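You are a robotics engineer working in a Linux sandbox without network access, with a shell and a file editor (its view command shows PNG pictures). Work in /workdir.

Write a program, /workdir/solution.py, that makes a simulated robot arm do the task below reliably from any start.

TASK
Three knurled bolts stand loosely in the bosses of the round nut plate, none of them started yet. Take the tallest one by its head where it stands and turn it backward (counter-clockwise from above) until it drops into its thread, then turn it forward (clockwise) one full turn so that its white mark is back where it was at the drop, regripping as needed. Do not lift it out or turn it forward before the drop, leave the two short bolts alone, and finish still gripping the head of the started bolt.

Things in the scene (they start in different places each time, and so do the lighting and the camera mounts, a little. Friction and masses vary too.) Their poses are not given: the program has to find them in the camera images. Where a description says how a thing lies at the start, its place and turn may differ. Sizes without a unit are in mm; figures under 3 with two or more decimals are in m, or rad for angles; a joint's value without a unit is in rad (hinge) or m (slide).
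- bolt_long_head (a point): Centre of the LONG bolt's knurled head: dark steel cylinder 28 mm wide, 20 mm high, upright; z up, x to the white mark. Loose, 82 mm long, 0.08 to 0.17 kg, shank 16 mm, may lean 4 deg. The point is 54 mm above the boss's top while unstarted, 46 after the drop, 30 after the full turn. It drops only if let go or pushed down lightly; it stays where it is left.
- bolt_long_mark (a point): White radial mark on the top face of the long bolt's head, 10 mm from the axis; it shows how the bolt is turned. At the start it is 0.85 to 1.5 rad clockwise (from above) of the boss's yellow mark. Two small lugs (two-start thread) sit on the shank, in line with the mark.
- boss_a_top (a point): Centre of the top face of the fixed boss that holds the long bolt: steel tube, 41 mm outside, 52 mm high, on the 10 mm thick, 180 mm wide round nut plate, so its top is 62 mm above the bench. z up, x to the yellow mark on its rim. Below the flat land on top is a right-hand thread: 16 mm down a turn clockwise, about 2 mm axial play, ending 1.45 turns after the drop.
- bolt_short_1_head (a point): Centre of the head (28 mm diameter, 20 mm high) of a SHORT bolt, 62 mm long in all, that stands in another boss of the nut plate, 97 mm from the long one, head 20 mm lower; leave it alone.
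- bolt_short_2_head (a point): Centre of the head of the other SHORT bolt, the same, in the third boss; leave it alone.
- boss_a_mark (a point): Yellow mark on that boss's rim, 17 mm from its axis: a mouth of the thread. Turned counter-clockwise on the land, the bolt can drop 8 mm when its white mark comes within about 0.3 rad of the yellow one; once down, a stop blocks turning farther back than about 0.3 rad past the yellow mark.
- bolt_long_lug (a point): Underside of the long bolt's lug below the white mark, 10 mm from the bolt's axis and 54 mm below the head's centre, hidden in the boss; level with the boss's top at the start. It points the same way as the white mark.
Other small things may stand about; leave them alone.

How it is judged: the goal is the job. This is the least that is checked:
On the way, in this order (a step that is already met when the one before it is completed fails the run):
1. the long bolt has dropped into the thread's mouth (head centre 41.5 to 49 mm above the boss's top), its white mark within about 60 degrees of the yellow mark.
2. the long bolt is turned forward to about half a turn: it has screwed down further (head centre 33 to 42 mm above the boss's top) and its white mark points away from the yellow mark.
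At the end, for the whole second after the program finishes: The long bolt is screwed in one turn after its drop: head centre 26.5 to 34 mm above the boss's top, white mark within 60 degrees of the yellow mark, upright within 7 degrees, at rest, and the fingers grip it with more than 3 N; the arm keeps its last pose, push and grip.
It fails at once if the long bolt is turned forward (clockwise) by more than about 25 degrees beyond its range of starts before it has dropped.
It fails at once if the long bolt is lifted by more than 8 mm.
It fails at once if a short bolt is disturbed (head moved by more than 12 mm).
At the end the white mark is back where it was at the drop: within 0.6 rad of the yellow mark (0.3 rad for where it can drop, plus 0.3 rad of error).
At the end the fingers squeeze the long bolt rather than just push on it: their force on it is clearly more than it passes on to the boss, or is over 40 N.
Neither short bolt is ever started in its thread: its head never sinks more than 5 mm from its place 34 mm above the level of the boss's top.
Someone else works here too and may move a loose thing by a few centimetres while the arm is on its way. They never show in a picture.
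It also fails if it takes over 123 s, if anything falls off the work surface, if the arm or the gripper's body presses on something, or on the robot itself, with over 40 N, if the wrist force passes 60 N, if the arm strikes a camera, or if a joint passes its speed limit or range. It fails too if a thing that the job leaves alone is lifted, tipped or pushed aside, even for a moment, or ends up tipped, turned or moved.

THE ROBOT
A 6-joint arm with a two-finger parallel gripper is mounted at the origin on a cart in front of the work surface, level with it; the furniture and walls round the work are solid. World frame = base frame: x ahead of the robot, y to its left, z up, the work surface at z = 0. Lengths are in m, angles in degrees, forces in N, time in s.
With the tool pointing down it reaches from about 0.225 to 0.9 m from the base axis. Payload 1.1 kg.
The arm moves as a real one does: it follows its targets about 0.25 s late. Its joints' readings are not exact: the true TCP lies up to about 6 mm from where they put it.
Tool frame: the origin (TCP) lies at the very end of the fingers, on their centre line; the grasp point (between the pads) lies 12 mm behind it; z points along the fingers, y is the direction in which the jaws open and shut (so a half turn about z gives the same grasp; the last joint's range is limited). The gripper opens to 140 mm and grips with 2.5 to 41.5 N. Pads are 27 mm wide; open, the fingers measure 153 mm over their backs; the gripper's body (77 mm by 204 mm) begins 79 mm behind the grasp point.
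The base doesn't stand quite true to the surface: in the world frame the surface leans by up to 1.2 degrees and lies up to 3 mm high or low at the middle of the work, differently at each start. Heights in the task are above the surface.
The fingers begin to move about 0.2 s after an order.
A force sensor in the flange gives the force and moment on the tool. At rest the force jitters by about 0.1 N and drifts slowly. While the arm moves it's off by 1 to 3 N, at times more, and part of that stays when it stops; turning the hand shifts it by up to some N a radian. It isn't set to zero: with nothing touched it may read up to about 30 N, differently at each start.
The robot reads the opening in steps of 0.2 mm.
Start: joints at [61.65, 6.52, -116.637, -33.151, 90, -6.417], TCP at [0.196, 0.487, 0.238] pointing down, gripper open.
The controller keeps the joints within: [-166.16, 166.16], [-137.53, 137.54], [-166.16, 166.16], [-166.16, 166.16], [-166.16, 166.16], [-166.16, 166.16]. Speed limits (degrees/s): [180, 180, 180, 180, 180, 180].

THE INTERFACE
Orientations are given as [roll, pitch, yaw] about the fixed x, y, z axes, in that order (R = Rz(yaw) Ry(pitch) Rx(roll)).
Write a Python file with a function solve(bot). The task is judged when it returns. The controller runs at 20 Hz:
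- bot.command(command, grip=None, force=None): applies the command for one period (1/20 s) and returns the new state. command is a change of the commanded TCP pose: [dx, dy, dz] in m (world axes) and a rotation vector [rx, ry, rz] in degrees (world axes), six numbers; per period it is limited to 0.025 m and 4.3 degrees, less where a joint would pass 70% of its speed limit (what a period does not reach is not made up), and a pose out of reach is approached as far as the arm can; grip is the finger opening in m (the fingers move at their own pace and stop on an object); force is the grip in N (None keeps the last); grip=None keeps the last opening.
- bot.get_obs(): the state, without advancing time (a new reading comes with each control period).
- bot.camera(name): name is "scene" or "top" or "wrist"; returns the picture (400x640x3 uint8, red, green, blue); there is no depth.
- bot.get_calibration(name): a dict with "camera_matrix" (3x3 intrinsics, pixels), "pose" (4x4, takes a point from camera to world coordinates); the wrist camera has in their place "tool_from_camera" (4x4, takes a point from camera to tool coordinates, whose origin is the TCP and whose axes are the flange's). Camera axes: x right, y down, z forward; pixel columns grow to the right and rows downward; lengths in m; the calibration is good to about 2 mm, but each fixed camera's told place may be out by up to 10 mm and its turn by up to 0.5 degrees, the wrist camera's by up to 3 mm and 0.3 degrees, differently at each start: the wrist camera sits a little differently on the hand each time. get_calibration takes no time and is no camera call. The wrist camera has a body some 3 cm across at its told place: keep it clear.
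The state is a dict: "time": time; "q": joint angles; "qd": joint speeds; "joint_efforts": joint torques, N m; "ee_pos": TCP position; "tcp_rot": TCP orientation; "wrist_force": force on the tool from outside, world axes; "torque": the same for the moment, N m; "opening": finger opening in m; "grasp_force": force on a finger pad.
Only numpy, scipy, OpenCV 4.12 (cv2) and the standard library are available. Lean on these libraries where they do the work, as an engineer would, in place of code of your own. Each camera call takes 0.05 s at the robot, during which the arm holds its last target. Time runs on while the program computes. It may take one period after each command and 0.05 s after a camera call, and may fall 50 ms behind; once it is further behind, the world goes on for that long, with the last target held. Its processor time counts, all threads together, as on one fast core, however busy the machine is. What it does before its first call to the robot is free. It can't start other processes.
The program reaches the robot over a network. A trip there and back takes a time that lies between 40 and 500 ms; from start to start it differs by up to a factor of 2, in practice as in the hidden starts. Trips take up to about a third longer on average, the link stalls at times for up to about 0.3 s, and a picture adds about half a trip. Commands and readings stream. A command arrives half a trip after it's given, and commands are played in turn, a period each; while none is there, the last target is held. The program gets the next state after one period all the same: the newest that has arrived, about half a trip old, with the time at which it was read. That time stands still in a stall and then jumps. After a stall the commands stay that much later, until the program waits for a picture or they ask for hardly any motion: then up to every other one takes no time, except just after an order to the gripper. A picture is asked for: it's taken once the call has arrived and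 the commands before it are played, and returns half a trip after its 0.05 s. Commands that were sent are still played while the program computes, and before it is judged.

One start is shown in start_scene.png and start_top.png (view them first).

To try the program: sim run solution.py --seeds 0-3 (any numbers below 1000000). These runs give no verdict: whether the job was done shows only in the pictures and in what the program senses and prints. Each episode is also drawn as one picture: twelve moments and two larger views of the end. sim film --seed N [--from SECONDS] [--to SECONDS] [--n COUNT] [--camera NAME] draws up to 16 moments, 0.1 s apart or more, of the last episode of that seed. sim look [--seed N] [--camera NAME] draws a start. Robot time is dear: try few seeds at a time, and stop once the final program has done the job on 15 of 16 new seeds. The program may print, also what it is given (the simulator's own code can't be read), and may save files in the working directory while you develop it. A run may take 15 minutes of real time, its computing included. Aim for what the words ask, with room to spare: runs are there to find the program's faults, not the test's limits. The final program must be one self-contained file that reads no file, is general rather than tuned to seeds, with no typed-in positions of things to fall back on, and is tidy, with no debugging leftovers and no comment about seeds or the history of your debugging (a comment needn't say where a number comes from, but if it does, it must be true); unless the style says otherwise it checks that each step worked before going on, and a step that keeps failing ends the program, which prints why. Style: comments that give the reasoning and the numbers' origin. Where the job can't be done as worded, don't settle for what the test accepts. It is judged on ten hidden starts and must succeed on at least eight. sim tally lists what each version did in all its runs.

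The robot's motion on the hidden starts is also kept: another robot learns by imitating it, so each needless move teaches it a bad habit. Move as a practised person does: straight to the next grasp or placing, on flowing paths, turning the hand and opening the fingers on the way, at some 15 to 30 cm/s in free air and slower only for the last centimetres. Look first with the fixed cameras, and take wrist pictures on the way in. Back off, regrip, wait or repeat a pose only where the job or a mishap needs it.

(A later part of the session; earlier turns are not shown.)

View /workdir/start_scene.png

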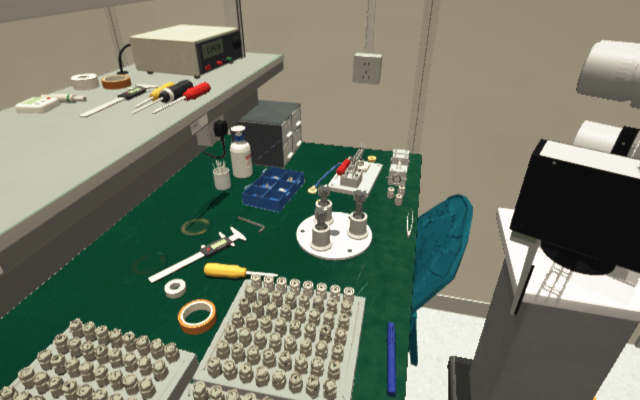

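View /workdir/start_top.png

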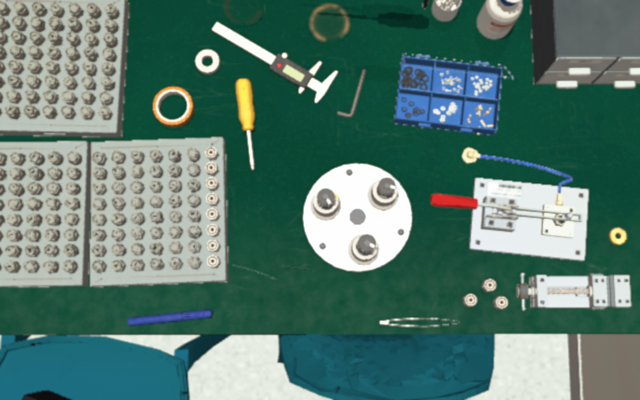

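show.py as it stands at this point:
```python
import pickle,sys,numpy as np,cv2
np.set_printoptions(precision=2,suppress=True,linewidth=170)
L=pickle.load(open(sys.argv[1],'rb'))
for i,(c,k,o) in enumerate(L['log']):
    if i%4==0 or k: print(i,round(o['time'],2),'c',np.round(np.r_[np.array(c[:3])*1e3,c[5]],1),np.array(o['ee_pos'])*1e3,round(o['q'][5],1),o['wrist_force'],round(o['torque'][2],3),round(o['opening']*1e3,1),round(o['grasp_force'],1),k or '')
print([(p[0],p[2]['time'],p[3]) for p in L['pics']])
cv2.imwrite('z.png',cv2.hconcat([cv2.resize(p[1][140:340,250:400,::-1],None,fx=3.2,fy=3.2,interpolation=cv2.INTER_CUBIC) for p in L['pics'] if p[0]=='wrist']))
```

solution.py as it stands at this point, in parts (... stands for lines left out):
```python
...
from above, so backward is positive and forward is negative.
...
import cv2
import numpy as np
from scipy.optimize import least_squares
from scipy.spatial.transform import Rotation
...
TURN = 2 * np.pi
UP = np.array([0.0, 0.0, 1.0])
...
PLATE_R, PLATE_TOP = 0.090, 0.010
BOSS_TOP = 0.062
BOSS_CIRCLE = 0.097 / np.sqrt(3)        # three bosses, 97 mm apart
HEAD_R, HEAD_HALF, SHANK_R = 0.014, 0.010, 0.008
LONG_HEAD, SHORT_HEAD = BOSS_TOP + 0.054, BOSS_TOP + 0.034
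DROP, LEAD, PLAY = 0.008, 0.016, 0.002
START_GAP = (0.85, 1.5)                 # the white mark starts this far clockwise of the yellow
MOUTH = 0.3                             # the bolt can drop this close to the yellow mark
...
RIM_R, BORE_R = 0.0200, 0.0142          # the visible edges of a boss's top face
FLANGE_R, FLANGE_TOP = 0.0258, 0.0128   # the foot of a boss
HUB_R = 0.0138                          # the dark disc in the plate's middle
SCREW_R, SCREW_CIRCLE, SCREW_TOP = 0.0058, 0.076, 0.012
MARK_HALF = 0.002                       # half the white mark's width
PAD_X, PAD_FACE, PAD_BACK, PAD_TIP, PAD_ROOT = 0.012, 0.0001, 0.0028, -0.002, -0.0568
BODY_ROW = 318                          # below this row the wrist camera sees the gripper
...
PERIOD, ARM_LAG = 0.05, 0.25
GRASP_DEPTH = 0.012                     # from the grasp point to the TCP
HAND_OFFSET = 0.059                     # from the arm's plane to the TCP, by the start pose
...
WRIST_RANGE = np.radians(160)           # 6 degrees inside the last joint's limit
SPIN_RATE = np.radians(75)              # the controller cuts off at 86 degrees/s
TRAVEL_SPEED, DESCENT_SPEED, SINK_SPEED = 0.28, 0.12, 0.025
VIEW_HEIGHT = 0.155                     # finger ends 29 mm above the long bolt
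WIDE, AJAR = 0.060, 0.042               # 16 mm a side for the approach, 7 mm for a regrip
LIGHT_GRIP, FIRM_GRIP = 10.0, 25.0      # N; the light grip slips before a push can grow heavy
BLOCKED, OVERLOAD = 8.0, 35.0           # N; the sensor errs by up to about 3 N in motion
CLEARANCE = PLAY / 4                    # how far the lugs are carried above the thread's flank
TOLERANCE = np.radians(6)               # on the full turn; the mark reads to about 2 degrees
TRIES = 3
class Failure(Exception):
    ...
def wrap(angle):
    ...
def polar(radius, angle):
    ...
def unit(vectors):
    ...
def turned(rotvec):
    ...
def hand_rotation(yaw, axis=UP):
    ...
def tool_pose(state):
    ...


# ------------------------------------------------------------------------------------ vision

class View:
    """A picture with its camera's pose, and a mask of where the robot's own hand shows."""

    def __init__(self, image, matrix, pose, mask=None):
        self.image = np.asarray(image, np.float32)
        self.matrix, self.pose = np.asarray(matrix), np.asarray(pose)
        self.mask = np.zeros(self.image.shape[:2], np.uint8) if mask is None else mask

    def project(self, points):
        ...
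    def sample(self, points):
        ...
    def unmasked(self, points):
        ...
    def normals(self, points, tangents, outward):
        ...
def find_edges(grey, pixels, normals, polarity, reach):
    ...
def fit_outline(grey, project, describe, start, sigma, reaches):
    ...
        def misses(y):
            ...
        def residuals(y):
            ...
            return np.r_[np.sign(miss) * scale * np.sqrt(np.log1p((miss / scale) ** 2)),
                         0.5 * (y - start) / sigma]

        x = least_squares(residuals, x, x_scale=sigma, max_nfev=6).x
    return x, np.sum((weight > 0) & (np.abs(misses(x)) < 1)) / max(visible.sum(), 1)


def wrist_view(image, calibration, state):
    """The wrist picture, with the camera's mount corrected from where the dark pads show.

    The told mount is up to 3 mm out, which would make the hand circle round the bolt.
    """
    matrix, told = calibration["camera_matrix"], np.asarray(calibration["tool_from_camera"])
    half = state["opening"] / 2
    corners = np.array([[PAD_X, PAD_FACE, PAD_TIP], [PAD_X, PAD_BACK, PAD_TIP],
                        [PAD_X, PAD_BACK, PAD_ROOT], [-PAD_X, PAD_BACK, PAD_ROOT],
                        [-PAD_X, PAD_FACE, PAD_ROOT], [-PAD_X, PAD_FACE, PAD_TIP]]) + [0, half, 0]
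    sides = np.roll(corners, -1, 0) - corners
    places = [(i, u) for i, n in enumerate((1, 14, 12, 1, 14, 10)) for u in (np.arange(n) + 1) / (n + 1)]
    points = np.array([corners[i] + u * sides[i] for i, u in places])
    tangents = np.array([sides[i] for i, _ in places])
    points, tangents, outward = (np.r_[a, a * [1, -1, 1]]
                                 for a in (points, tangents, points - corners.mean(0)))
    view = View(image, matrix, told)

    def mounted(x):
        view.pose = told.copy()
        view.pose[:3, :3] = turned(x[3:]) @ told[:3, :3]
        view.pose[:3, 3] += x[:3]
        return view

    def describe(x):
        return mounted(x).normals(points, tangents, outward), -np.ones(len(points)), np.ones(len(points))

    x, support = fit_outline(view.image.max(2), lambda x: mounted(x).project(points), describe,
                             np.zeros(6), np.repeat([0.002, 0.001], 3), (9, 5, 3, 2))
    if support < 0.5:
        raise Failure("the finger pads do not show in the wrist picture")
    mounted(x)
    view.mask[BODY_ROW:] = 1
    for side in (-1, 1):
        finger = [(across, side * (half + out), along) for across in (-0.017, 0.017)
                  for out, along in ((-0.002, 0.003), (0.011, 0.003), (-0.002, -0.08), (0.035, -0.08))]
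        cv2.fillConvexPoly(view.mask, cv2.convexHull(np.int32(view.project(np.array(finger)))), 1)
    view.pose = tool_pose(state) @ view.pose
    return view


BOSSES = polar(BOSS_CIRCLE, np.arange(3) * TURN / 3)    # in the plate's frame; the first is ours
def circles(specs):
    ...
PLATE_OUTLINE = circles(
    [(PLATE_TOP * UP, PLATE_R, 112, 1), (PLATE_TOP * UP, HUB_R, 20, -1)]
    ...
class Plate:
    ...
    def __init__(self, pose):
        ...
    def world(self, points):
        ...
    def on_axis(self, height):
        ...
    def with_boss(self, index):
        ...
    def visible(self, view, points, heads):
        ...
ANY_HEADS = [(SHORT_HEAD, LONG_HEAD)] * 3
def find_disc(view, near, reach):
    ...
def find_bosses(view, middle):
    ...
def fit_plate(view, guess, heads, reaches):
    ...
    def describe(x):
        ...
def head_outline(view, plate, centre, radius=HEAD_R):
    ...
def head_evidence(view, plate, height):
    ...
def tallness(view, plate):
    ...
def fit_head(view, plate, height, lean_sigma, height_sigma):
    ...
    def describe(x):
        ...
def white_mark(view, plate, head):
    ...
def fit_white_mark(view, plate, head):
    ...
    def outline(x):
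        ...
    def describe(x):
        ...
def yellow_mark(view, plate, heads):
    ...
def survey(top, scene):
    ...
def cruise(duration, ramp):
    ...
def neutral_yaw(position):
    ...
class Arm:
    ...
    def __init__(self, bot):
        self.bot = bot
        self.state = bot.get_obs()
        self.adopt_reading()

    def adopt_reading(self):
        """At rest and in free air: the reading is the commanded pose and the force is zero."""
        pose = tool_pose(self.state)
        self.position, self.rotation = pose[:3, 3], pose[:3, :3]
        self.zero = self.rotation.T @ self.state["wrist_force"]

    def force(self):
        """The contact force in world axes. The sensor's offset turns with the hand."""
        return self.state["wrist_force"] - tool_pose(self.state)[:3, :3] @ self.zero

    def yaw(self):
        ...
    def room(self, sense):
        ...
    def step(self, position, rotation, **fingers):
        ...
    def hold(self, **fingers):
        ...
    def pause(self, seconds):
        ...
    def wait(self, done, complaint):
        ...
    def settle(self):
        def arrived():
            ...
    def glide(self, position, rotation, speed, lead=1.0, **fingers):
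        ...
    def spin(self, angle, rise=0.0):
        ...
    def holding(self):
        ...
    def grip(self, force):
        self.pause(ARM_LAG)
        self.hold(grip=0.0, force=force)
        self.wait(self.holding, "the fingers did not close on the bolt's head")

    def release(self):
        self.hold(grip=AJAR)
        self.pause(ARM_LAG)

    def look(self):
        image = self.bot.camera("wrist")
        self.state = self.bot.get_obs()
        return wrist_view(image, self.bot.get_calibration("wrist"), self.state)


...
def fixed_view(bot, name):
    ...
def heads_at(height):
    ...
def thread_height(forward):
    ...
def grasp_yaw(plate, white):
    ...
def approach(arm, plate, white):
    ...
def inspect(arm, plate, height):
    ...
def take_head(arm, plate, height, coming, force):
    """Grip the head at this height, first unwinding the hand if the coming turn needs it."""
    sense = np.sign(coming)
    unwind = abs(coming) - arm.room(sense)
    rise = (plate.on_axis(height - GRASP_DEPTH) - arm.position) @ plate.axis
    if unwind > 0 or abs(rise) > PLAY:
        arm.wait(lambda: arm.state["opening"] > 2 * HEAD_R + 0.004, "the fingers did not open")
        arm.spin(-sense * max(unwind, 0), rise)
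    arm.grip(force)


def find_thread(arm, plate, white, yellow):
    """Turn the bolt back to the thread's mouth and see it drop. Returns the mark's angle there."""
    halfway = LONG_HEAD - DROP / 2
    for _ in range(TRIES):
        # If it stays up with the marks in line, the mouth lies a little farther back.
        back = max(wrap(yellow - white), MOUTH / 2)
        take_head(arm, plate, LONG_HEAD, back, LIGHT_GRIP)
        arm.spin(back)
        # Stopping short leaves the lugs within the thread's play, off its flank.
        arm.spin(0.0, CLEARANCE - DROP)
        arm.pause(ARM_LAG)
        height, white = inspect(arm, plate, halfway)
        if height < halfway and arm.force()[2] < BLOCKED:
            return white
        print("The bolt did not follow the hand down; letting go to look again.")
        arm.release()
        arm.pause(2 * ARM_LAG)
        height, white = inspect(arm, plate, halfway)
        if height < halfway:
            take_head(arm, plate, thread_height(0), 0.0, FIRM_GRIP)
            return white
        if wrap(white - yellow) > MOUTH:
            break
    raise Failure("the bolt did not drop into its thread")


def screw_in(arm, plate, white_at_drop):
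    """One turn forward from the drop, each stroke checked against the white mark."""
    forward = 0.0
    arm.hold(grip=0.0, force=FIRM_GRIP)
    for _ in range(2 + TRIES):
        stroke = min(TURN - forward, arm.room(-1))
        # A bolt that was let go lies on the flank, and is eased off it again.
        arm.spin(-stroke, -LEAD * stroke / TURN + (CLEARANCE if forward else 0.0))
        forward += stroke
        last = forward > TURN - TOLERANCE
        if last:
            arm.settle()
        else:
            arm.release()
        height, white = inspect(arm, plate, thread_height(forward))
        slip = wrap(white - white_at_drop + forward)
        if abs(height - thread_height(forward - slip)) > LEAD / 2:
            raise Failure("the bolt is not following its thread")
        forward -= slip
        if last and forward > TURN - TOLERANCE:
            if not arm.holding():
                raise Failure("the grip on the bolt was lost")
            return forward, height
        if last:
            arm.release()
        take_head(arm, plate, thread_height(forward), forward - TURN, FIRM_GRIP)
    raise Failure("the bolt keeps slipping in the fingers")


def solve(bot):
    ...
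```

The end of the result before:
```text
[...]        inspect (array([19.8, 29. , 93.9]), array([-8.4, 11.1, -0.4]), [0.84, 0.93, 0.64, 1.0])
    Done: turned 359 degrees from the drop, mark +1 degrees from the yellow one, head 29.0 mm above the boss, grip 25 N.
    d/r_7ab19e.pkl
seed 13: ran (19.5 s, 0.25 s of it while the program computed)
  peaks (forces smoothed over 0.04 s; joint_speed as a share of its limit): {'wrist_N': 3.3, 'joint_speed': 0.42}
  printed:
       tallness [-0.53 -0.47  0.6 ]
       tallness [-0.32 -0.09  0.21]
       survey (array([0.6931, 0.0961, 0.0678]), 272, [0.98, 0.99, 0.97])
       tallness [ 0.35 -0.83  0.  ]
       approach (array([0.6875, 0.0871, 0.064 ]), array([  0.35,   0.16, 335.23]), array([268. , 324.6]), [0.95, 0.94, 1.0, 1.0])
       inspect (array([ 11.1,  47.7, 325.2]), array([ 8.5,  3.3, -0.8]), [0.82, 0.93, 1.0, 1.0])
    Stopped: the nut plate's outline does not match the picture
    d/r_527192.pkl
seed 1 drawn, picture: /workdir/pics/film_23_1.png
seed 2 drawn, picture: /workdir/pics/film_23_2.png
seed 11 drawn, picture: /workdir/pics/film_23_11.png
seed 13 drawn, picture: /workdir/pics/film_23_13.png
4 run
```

```bash
cd /workdir; cat > t7.py <<'E'
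from solution import *
import pickle,glob,sys
import matplotlib; matplotlib.use('Agg'); import matplotlib.pyplot as plt
fs=sys.argv[1:]; fig,ax=plt.subplots(len(fs),2,figsize=(18,3*len(fs)),squeeze=False)
for f,a in zip(fs,ax):
    L=pickle.load(open(f,'rb')); O=[l[2] for l in L['log']]; t=[o['time'] for o in O]
    a[0].plot(t,[tool_pose(o)[:3,:3].T@o['wrist_force'] for o in O]); a[0].plot(t,[o['q'][5]/20 for o in O],'k'); a[0].plot(t,[o['grasp_force']/5 for o in O],'k:');a[0].grid();a[0].set_title(f+' tool')
    a[1].plot(t,[o['wrist_force'] for o in O]);a[1].grid()
plt.tight_layout();plt.savefig('z.png',dpi=90)
E
python3 t7.py d/r_367b46.pkl d/r_3d5449.pkl d/r_7ab19e.pkl d/r_527192.pkl
```

View /workdir/z.png

```text
Traceback (most recent call last):
  File "/workdir/t7.py", line 3, in <module>
    import matplotlib; matplotlib.use('Agg'); import matplotlib.pyplot as plt
    ^^^^^^^^^^^^^^^^^
ModuleNotFoundError: No module named 'matplotlib'
```

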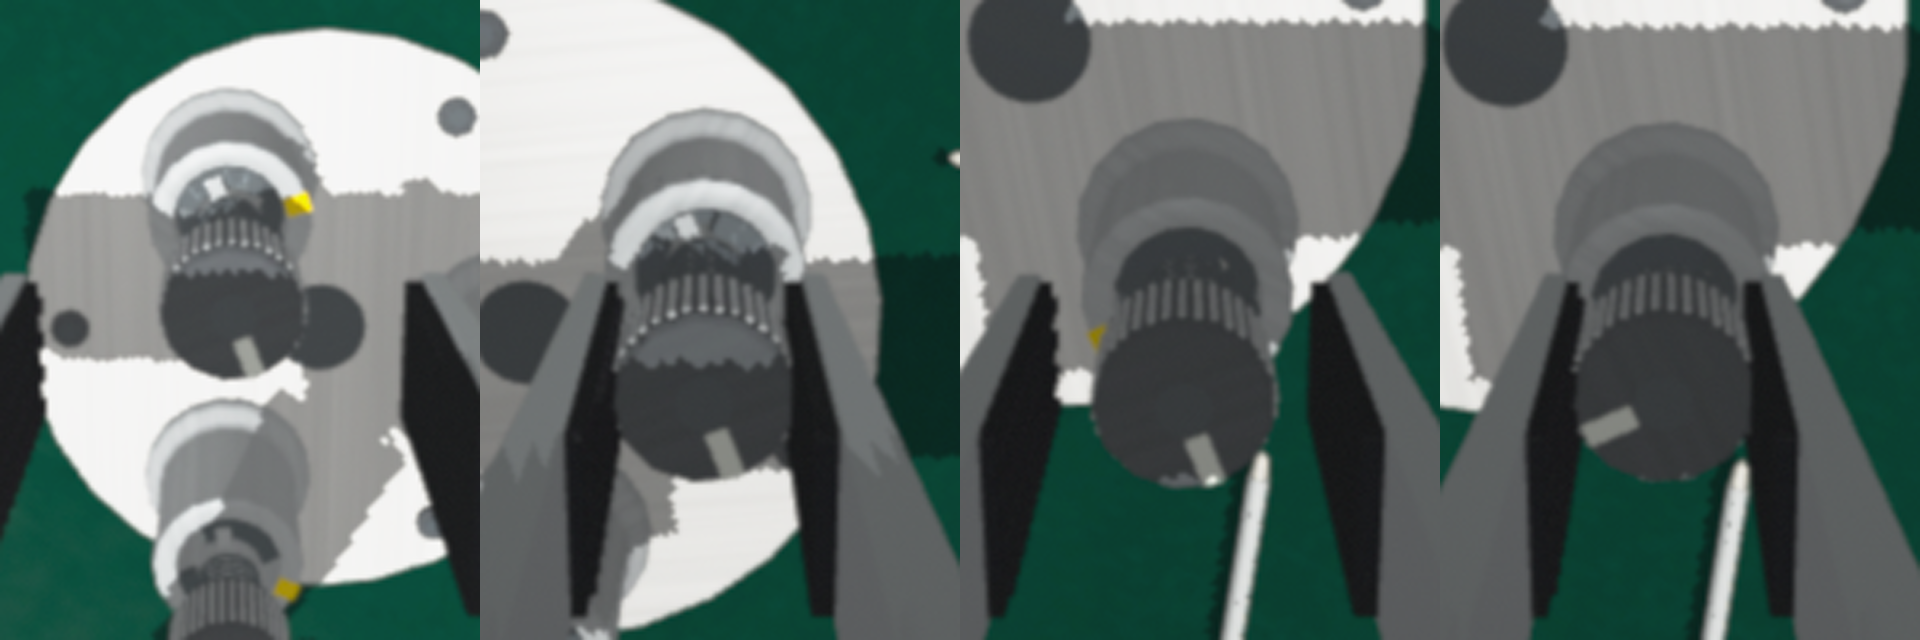

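```bash
cd /workdir; cat > t7.py <<'E'
from solution import *
import pickle,glob,sys
np.set_printoptions(precision=1,suppress=True,linewidth=160)
for f in sys.argv[1:]:
    L=pickle.load(open(f,'rb')); O=[l[2] for l in L['log']]; print(f)
    R=np.array([tool_pose(o)[:3,:3] for o in O]); F=np.array([o['wrist_force'] for o in O])
    A=np.concatenate([R[:,:2,:2],np.tile(np.eye(2),(len(O),1,1))],2).reshape(-1,4); x=np.linalg.lstsq(A,F[:,:2].ravel(),rcond=None)[0]
    print('tool,world offsets',x,'res',np.std(A@x-F[:,:2].ravel()))
    for i in range(0,len(O),22): o=O[i]; print('  ',round(o['time'],1),round(o['q'][5]),R[i].T@F[i],F[i],round(o['grasp_force']))
E
python3 t7.py d/r_7ab19e.pkl d/r_527192.pkl; python3 t7.py d/r_367b46.pkl d/r_3d5449.pkl d/r_8f03f7.pkl | grep offs
```

```text
d/r_7ab19e.pkl
tool,world offsets [-1.6  1.4 -3.   4.6] res 0.9333308282343904
   0.9 -6 [ 0.8 -3.7  2.6] [-3.2  2.1 -2.6] 0
   2.0 -5 [-0.5 -3.2  2.6] [-2.9  1.4 -2.6] 0
   3.1 -4 [-3.2 -4.   1.5] [-4.3  2.7 -1.5] 0
   4.8 -1 [-4.4 -3.4  2.2] [-4.5  3.2 -2.2] 0
   5.9 -1 [-4.  -2.8  2. ] [-4.1  2.6 -2. ] 0
   7.0 -3 [-3.4 -3.   1.2] [-3.6  2.7 -1.3] 10
   8.1 -72 [ 1.  -2.8  3.1] [-2.3  1.7 -3.2] 10
   9.7 -78 [ 2.3 -2.3  2.4] [-1.8  2.6 -2.5] 25
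   10.8 -14 [-3.5 -3.7  1.7] [-4.3  2.6 -1.8] 25
   11.9 68 [-7.   1.6  0.3] [-4.2  5.8 -0.5] 25
   13.0 149 [-2.3  7.8  0.7] [-2.2  7.8 -0.8] 25
   14.6 137 [-2.5  5.1  2.1] [-1.7  5.4 -2.2] 0
   15.7 57 [-5.7  1.2  1.4] [-4.1  4.1 -1.5] 0
   16.8 36 [-6.3 -1.   2.4] [-4.5  4.4 -2.5] 25
   17.9 88 [-7.   4.8  1.8] [-5.2  6.6 -2. ] 25
   19.0 158 [-0.2  8.2  3.3] [-3.1  7.6 -3.4] 25
   20.6 160 [-0.6  9.9  2.6] [-3.   9.4 -2.7] 25
d/r_527192.pkl
tool,world offsets [-0.5 -1.7  0.7  9.4] res 0.5360710924934011
   1.5 -6 [ 8.1 -4.5 -2.6] [-1.2  9.2  2.6] 0
   2.6 -9 [ 8.5 -5.9 -2.7] [-1.9 10.2  2.7] 0
   3.7 -28 [ 7.3 -6.4 -2.3] [-0.8  9.6  2.3] 0
   4.8 -37 [ 5.8 -8.  -2.7] [-0.9  9.9  2.7] 0
   6.8 -37 [ 6.2 -8.6 -2.8] [-0.8 10.6  2.9] 0
   7.9 -38 [ 6.5 -8.1 -2.9] [-0.3 10.3  2.9] 0
   9.0 -39 [ 6.7 -8.  -3.5] [-0.1 10.4  3.6] 10
   10.1 -93 [ 8.9  0.2 -2.2] [-0.6  8.8  2.2] 10
   12.1 -93 [ 8.3 -0.1 -2.1] [-0.8  8.3  2.2] 25
   13.2 -19 [ 3.5 -9.6 -2.9] [-0.1 10.2  2.9] 25
   14.3 64 [-8.8 -6.2 -2.7] [ 1.3 10.6  2.7] 25
   16.2 160 [-4.8  5.8 -2.7] [2.3 7.2 2.7] 0
tool,world offsets [-2.   2.8 -1.5 -0.7] res 0.5737322109862175
tool,world offsets [-0.1  1.6 -1.4 -0.5] res 0.574915187896126
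tool,world offsets [ 5.1 -1.1  1.2 -0.9] res 0.38990922489764424
```

```bash
cd /workdir; python3 - <<'E'
s=open('solution.py').read()
def rep(a,b):
    global s
    assert s.count(a)==1,a
    s=s.replace(a,b)
rep('''def wrist_view(image, calibration, state):
    """The wrist picture, with the camera's mount corrected from where the dark pads show.
''','''def fit_mount(image, calibration, opening):
    """The wrist camera's pose on the hand, corrected from where the dark finger pads show.
''')
rep('''    half = state["opening"] / 2
''','')
rep("[-PAD_X, PAD_FACE, PAD_TIP]]) + [0, half, 0]","[-PAD_X, PAD_FACE, PAD_TIP]]) + [0, opening / 2, 0]")
rep('''    mounted(x)
    view.mask[BODY_ROW:] = 1
''','''    return mounted(x).pose


def wrist_view(image, matrix, mount, tool, opening):
    """The wrist picture with the gripper's body and its tapering fingers masked out."""
    view = View(image, matrix, mount)
    view.mask[BODY_ROW:] = 1
''')
rep("side * (half + out)","side * (opening / 2 + out)")
rep("view.pose = tool_pose(state) @ view.pose","view.pose = tool @ mount")
rep('''pose, mask=None):''','pose):')
rep(" if mask is None else mask","")
rep('''        self.bot = bot
''','''        self.bot = bot
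        self.mount = None
''')
rep('''self.zero = self.rotation.T @ self.state["wrist_force"]''','''self.zero = np.array(self.state["wrist_force"])''')
rep('''        """The contact force in world axes. The sensor's offset turns with the hand."""
        return self.state["wrist_force"] - tool_pose(self.state)[:3, :3] @ self.zero
''','''        """The contact force. Turning the hand shifts its sideways part by several N."""
        return self.state["wrist_force"] - self.zero
''')
rep('''        self.hold(grip=AJAR)
        self.pause(ARM_LAG)
''','''        self.pause(ARM_LAG)
        self.hold(grip=AJAR)

    def wait_open(self):
        self.wait(lambda: self.state["opening"] > 2 * HEAD_R + 0.004, "the fingers did not open")
''')
rep('''        image = self.bot.camera("wrist")
        self.state = self.bot.get_obs()
        return wrist_view(image, self.bot.get_calibration("wrist"), self.state)
''','''        """A wrist picture. It is taken before fingers that were just given an order have moved."""
        opening, calibration = self.state["opening"], self.bot.get_calibration("wrist")
        image = self.bot.camera("wrist")
        self.state = self.bot.get_obs()
        if self.mount is None:
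            self.mount = fit_mount(image, calibration, opening)
        return wrist_view(image, calibration["camera_matrix"], self.mount, tool_pose(self.state), opening)
''')
rep('''        arm.wait(lambda: arm.state["opening"] > 2 * HEAD_R + 0.004, "the fingers did not open")
''','''        arm.wait_open()
''')
rep('''        arm.release()
        arm.pause(2 * ARM_LAG)
''','''        arm.release()
        arm.wait_open()
''')
open('solution.py','w').write(s)
E
cat solution.py wrap.py > dev.py; sim run dev.py --seeds 13,1,3,7
```

```text
seed 13: ran (26.02 s, 0.21 s of it while the program computed)
  peaks (forces smoothed over 0.04 s; joint_speed as a share of its limit): {'wrist_N': 3.31, 'joint_speed': 0.42}
  printed:
       tallness [-0.53 -0.47  0.6 ]
       tallness [-0.32 -0.09  0.21]
       survey (array([0.6931, 0.0961, 0.0678]), 272, [0.98, 0.99, 0.97])
       tallness [ 0.35 -0.83  0.  ]
       approach (array([0.6875, 0.0871, 0.064 ]), array([  0.35,   0.16, 335.23]), array([268. , 324.6]), [0.95, 0.94, 1.0, 1.0])
       inspect (array([ 11.1,  47.7, 325.3]), array([ 0. , -2.1, -0.7]), [0.93, 1.0, 1.0])
       inspect (array([16. , 34.6, 71.1]), array([ 3.1, -3.1,  0.1]), [0.95, 0.9, 1.0])
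       inspect (array([ 22.6,  29.5, 324.9]), array([ 3. , -2.9, -1. ]), [0.95, 1.0, 1.0])
    Done: turned 360 degrees from the drop, mark +0 degrees from the yellow one, head 29.5 mm above the boss, grip 25 N.
    d/r_33bb15.pkl
seed 1: ran (22.62 s, 0.23 s of it while the program computed)
  peaks (forces smoothed over 0.04 s; joint_speed as a share of its limit): {'wrist_N': 2.7, 'joint_speed': 0.42}
  printed:
       tallness [ 0.59 -0.85 -0.36]
       tallness [ 0.06 -0.06 -0.01]
       survey (array([0.5416, 0.1794, 0.0604]), 274, [0.96, 0.82, 0.42])
       tallness [0.4 0.  0. ]
       approach (array([0.5514, 0.163 , 0.0653]), array([-0.01,  0.72, 46.25]), array([278.1, 353.2]), [0.95, 0.97, 1.0, 1.0])
       inspect (array([  9.5,  46.8, 352.8]), array([ 0.7,  4.5, -0.2]), [0.96, 1.0, 1.0])
       inspect (array([14.9, 31.8, 49. ]), array([-2.5,  5.8,  0.5]), [0.97, 1.0, 1.0])
       inspect (array([ 19.6,  31. , 352.8]), array([-2.2,  4.9, -0.8]), [0.98, 1.0, 1.0])
    Done: turned 360 degrees from the drop, mark -0 degrees from the yellow one, head 31.0 mm above the boss, grip 25 N.
    d/r_8d296b.pkl
seed 3: ran (23.93 s, 0.16 s of it while the program computed)
  peaks (forces smoothed over 0.04 s; joint_speed as a share of its limit): {'wrist_N': 1.88, 'joint_speed': 0.42}
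  printed:
       tallness [-0.88 -0.    0.54]
       tallness [-0.1  -0.03 -0.03]
       survey (array([0.4602, 0.1098, 0.063 ]), 18, [0.98, 0.95, 0.91])
       tallness [ 0.33 -0.52 -0.76]
       approach (array([0.4624, 0.1154, 0.0599]), array([  0.23,  -1.27, 248.29]), array([10.6, 95.6]), [0.96, 0.95, 1.0, 1.0])
       inspect (array([10.2, 45.9, 95.6]), array([-0.3,  0. , -0.7]), [0.97, 1.0, 1.0])
       inspect (array([ 15.7,  31.4, 158.6]), array([-0.7, -1.2,  0.1]), [0.99, 1.0, 1.0])
       inspect (array([20.7, 29.7, 97.1]), array([-0.7, -0.7, -1.3]), [0.98, 1.0, 1.0])
    Done: turned 358 degrees from the drop, mark +2 degrees from the yellow one, head 29.7 mm above the boss, grip 25 N.
    d/r_729f60.pkl
seed 7: ran (24.57 s, 0.27 s of it while the program computed)
  peaks (forces smoothed over 0.04 s; joint_speed as a share of its limit): {'wrist_N': 3.52, 'joint_speed': 0.42}
  printed:
       tallness [-0.51  0.53 -0.9 ]
       tallness [-0.04  0.05 -0.14]
       survey (array([0.5292, 0.0477, 0.0677]), 66, [0.97, 0.97, 1.0])
       tallness [ 0.23 -0.67 -0.37]
       approach (array([0.5292, 0.0436, 0.0648]), array([  0.62,  -0.64, 211.62]), array([ 62.1, 140.8]), [0.94, 0.95, 1.0, 1.0])
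       inspect (array([ 10.6,  47.3, 141.2]), array([-1.5,  2.4, -0.6]), [0.99, 0.91, 1.0])
       inspect (array([ 16.3,  32.3, 195.6]), array([-2.9, -0.3, -0.6]), [0.98, 0.91, 1.0])
       inspect (array([ 21.3,  30.9, 140.8]), array([-3.3, -0.4, -1.2]), [0.98, 1.0, 1.0])
    Done: turned 360 degrees from the drop, mark -0 degrees from the yellow one, head 30.9 mm above the boss, grip 25 N.
    d/r_ab9d47.pkl
seed 1 drawn, picture: /workdir/pics/film_27_1.png
seed 3 drawn, picture: /workdir/pics/film_27_3.png
seed 7 drawn, picture: /workdir/pics/film_27_7.png
seed 13 drawn, picture: /workdir/pics/film_27_13.png
4 run
```

```bash
cd /workdir; cat > inj1.py <<'E'

_sv, _ap = survey, approach
def survey(*a):
    p, w = _sv(*a); return p.with_boss(1), w
def approach(*a):
    p, w, y = _ap(*a); return p, w + 0.6, y
E
cat > inj2.py <<'E'

_sv = survey
def survey(*a):
    p, w = _sv(*a); return Plate(p.pose + [0.03, -0.025, 0, 0, 0, 0]), None
_spin = Arm.spin; _n = [0]
def spin(self, angle, rise=0.0):
    if angle < 0:
        _n[0] += 1
        if _n[0] == 2: angle += 0.35; rise += LEAD * 0.35 / TURN
    _spin(self, angle, rise)
Arm.spin = spin
E
cat solution.py inj1.py wrap.py > dev1.py; cat solution.py inj2.py wrap.py > dev2.py; sim run dev1.py --seeds 4; sim run dev2.py --seeds 12; python3 show.py d/r_33bb15.pkl | awk 'NR%2==0' | cut -c1-130
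```

View /workdir/pics/film_27_13.png

```text
seed 4: ran (36.53 s, 0.32 s of it while the program computed)
  peaks (forces smoothed over 0.04 s; joint_speed as a share of its limit): {'wrist_N': 15.95, 'joint_speed': 0.41}
  printed:
       tallness [-0.07 -0.91  0.53]
       tallness [0. 0. 0.]
       survey (array([0.5411, 0.1944, 0.0634]), 282, [0.97, 0.97, 1.0])
       tallness [-0.59 -0.03  0.  ]
       tallness [ 0.35 -0.65 -0.46]
       tallness [ 0.5  -0.76  0.  ]
       approach (array([0.5791, 0.0958, 0.0676]), array([ -0.27,   0.52, 676.78]), array([312.1, 336.5]), [0.94, 0.96, 0.98, 0.97, 1.0, 0.97, 1.0, 1.0])
       inspect (array([ 15.3,  48.6, 303.6]), array([-2. , -1.1, 15.3]), [0.98, 0.42, 1.0])
    The bolt did not follow the hand down; letting go to look again.
       inspect (array([ 17.2,  52.5, 301.7]), array([ 0.3, -1.1,  0.5]), [0.97, 1.0, 1.0])
       inspect (array([ 21.6,  46.7, 336.3]), array([ 0.7, -2.4, -0.6]), [0.99, 1.0, 1.0])
       inspect (array([26.4, 33.8, 93.2]), array([ 4.9, -0.8, -0.2]), [0.98, 1.0, 1.0])
       inspect (array([ 33.2,  28.8, 337. ]), array([ 4.8, -0.7, -1.3]), [0.97, 1.0, 1.0])
    Done: turned 359 degrees from the drop, mark +1 degrees from the yellow one, head 28.8 mm above the boss, grip 25 N.
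    d/r_0cbfca.pkl
seed 4 drawn, picture: /workdir/pics/film_28_4.png
1 run
seed 12: ran (27.82 s, 0.28 s of it while the program computed)
  peaks (forces smoothed over 0.04 s; joint_speed as a share of its limit): {'wrist_N': 1.45, 'joint_speed': 0.42}
  printed:
       tallness [-0.53 -0.91  0.59]
       tallness [-0.28  0.    0.07]
       survey (array([0.646 , 0.0817, 0.0711]), None, [0.95, 0.96, 0.85])
       tallness [ 0.08 -0.78 -0.49]
       approach (array([0.6192, 0.0962, 0.0673]), array([ -0.64,  -0.95, 326.66]), array([272.4, 333.1]), [0.92, 0.97, 1.0, 1.0])
       inspect (array([ 10.1,  46.5, 333.2]), array([ 0.9, -1.4, -0.5]), [1.0, 1.0, 1.0])
       inspect (array([15.3, 32.9, 46.6]), array([ 2.2, -0.9, -0.1]), [0.98, 1.0, 1.0])
       inspect (array([ 20.3,  30.5, 353.3]), array([ 2.4, -0.2, -0.5]), [0.96, 0.91, 1.0])
       inspect (array([ 24.7,  30.3, 333.9]), array([ 3. , -0.9, -0.7]), [0.98, 1.0, 1.0])
    Done: turned 359 degrees from the drop, mark +1 degrees from the yellow one, head 30.3 mm above the boss, grip 25 N.
    d/r_2562df.pkl
seed 12 drawn, picture: /workdir/pics/film_29_12.png
1 run
4 1.68 c [ 3.8 -3.  -0.6 -0.2] [195.71 486.31 237.37] -6.4 [-1.53  9.23  2.49] -0.131 139.6 0.0 
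12 2.08 c [10.8 -8.5 -1.8 -0.6] [195.71 486.31 237.37] -6.4 [-1.11  9.22  2.52] -0.135 139.6 0.0 
20 2.48 c [10.8 -8.5 -1.8 -0.6] [214.47 472.83 235.23] -8.0 [-1.16 10.21  3.33] -0.143 72.9 0.0 
28 2.88 c [10.8 -8.5 -1.8 -0.6] [288.76 415.76 223.62] -14.4 [-1.79  9.5   2.98] -0.154 60.1 0.0 
36 3.28 c [10.8 -8.5 -1.8 -0.6] [373.71 347.99 209.06] -21.8 [-1.98  9.44  3.18] -0.186 60.1 0.0 
44 3.67 c [10.8 -8.5 -1.8 -0.6] [458.05 281.66 195.18] -28.2 [-0.83  9.65  2.34] -0.195 60.1 0.0 
52 4.08 c [ 3.8 -3.  -0.6 -0.2] [546.65 212.51 181.04] -33.1 [-1.33  9.64  2.07] -0.216 60.1 0.0 
60 4.48 c [0. 0. 0. 0.] [632.77 144.7  166.83] -36.1 [-1.01  9.31  2.56] -0.244 60.1 0.0 
68 4.88 c [0. 0. 0. 0.] [686.5  101.18 157.07] -37.3 [-0.45 10.18  2.48] -0.248 60.1 0.0 
76 6.19 c [-0.2 -0.3 -0.6  0. ] [693.67  96.37 156.08] -37.4 [-0.91 10.63  2.72] -0.25 60.1 0.0 
84 6.59 c [-0.5 -0.8 -5.3  0. ] [693.68  96.37 156.08] -37.4 [-0.65 10.58  3.09] -0.248 60.1 0.0 
92 6.99 c [-0.  -0.  -0.2  0. ] [693.32  94.7  152.89] -37.6 [-0.26 10.01  3.22] -0.243 60.1 0.0 
99 7.34 c [0. 0. 0. 0.] [688.65  88.32 125.48] -38.1 [-0.32  9.86  3.07] -0.248 60.1 0.0 {'grip': 0.0, 'force': 10.0}
104 7.58 c [0. 0. 0. 0.] [687.68  87.06 110.53] -38.2 [-0.62  9.79  2.85] -0.241 60.1 0.0 
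112 7.98 c [0. 0. 0. 0.] [687.8   86.87 106.55] -38.3 [-0.66 10.38  2.85] -0.242 60.1 0.0 
120 8.39 c [0. 0. 0. 1.] [687.75  86.87 106.15] -38.3 [-0.42 10.43  3.33] -0.242 26.7 10.0 
128 8.79 c [0.  0.  0.  3.5] [687.77  86.88 106.14] -38.3 [-0.57 10.41  3.66] -0.242 26.7 10.0 
136 9.19 c [0.  0.  0.  2.5] [687.78  86.87 106.13] -43.8 [-1.05 10.51  3.33] -0.236 26.7 10.0 
144 9.59 c [-0.   0.  -0.6  0. ] [687.74  86.87 106.09] -68.3 [-1.1   9.69  3.42] -0.128 26.7 10.0 
152 9.99 c [-0.   0.  -0.1  0. ] [687.23  86.87 105.3 ] -90.9 [-0.96  8.84  2.02] -0.006 26.7 10.0 
159 11.16 c [0. 0. 0. 0.] [687.69  86.84  98.63] -95.0 [-0.68  8.39  2.15] 0.014 26.7 10.0 {'grip': 0.0, 'force': 25.0}
164 11.4 c [-0.   0.  -0.1 -2.7] [687.7   86.83  98.6 ] -95.0 [-0.77  8.59  2.23] 0.011 26.7 10.0 
172 11.81 c [-0.   0.  -0.2 -3.7] [687.7   86.83  98.57] -95.0 [-0.79  8.39  2.51] 0.009 26.5 25.0 
180 12.21 c [-0.   0.  -0.2 -3.7] [687.72  86.78  98.1 ] -83.8 [-1.11  9.32  2.76] -0.042 26.5 25.0 
188 12.61 c [-0.   0.  -0.2 -3.7] [687.74  86.79  96.86] -55.9 [-0.82  9.8   1.87] -0.155 26.5 25.0 
196 13.01 c [-0.   0.  -0.2 -3.7] [687.73  86.79  95.5 ] -26.0 [ 0.08 10.65  2.74] -0.286 26.5 25.0 
204 13.41 c [-0.   0.  -0.2 -3.7] [687.74  86.77  94.18] 3.9 [ 0.72 10.49  1.7 ] -0.33 26.5 25.0 
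212 13.79 c [-0.   0.  -0.2 -3.7] [687.69  86.78  92.88] 32.7 [ 1.84 10.89  2.68] -0.305 26.5 25.0 
220 14.21 c [-0.   0.  -0.2 -3.7] [687.54  86.8   91.5 ] 63.9 [ 1.63 11.2   2.94] -0.198 26.5 25.0 
228 14.59 c [-0.   0.  -0.2 -3.7] [687.35  86.92  90.2 ] 92.7 [ 2.15 10.06  3.39] -0.072 26.5 25.0 
236 15.01 c [0. 0. 0. 0.] [687.34  87.18  88.83] 123.9 [ 1.59 10.03  3.78] 0.078 26.5 25.0 
244 16.29 c [-0.   0.  -0.   1.8] [687.77  86.59  87.18] 159.9 [2.19 7.36 2.67] 0.176 42.0 0.0 
252 16.69 c [-0.   0.  -0.   3.6] [687.77  86.71  87.18] 159.9 [2.36 7.36 2.65] 0.177 42.0 0.0 
260 17.09 c [-0.   0.  -0.   3.6] [687.77  86.72  87.19] 151.8 [2.38 7.92 2.61] 0.146 42.0 0.0 
268 17.49 c [-0.   0.  -0.   3.6] [687.76  86.73  87.18] 125.5 [3.14 8.1  2.77] 0.058 42.0 0.0 
276 17.88 c [-0.   0.  -0.   0.1] [687.64  86.72  87.07] 97.0 [2.94 8.89 2.88] -0.067 42.0 0.0 
282 18.19 c [0. 0. 0. 0.] [687.61  86.73  87.05] 74.6 [3.75 9.31 2.48] -0.171 42.0 0.0 {'grip': 0.0, 'force': 25.0}
288 18.49 c [0. 0. 0. 0.] [687.58  86.71  86.95] 58.4 [ 2.82 10.07  2.48] -0.237 42.0 0.0 
296 18.88 c [0. 0. 0. 0.] [687.52  86.71  86.69] 54.3 [ 2.57 10.72  2.77] -0.257 40.4 0.0 
304 19.29 c [-0.   0.  -0.1 -3.2] [687.5   86.73  86.66] 54.1 [2.2  9.93 3.1 ] -0.246 26.5 25.0 
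312 19.68 c [-0.   0.  -0.1 -3.6] [687.57  86.73  86.65] 54.1 [ 1.95 10.2   3.18] -0.252 26.5 25.0 
320 20.09 c [-0.   0.  -0.1 -3.6] [687.73  86.99  86.14] 67.9 [2.42 9.64 2.65] -0.194 26.5 25.0 
328 20.49 c [-0.   0.  -0.1 -3.6] [687.59  87.02  84.89] 95.7 [4.22 8.72 2.23] -0.085 26.5 25.0 
336 20.88 c [0. 0. 0. 0.] [687.42  87.03  83.61] 123.6 [3.2  9.28 2.21] 0.052 26.5 25.0 
344 21.28 c [0. 0. 0. 0.] [687.31  87.15  82.38] 151.5 [3.32 8.06 1.59] 0.151 26.5 25.0 
352 21.51 c [0. 0. 0. 0.] [687.29  87.17  82.08] 158.0 [2.52 7.23 1.63] 0.162 26.5 25.0 
360 22.93 c [0. 0. 0. 0.] [687.35  87.17  82.11] 159.9 [2.27 7.58 2.11] 0.174 26.5 25.0 
368 23.32 c [0. 0. 0. 0.] [687.37  87.12  82.27] 159.9 [2.16 7.49 1.45] 0.174 26.5 25.0 
[('top', 0.55, 0), ('scene', 1.3583, 0), ('wrist', 5.9583, 74), ('wrist', 11.1, 159), ('wrist', 16.0417, 241), ('wrist', 22.6333,
```

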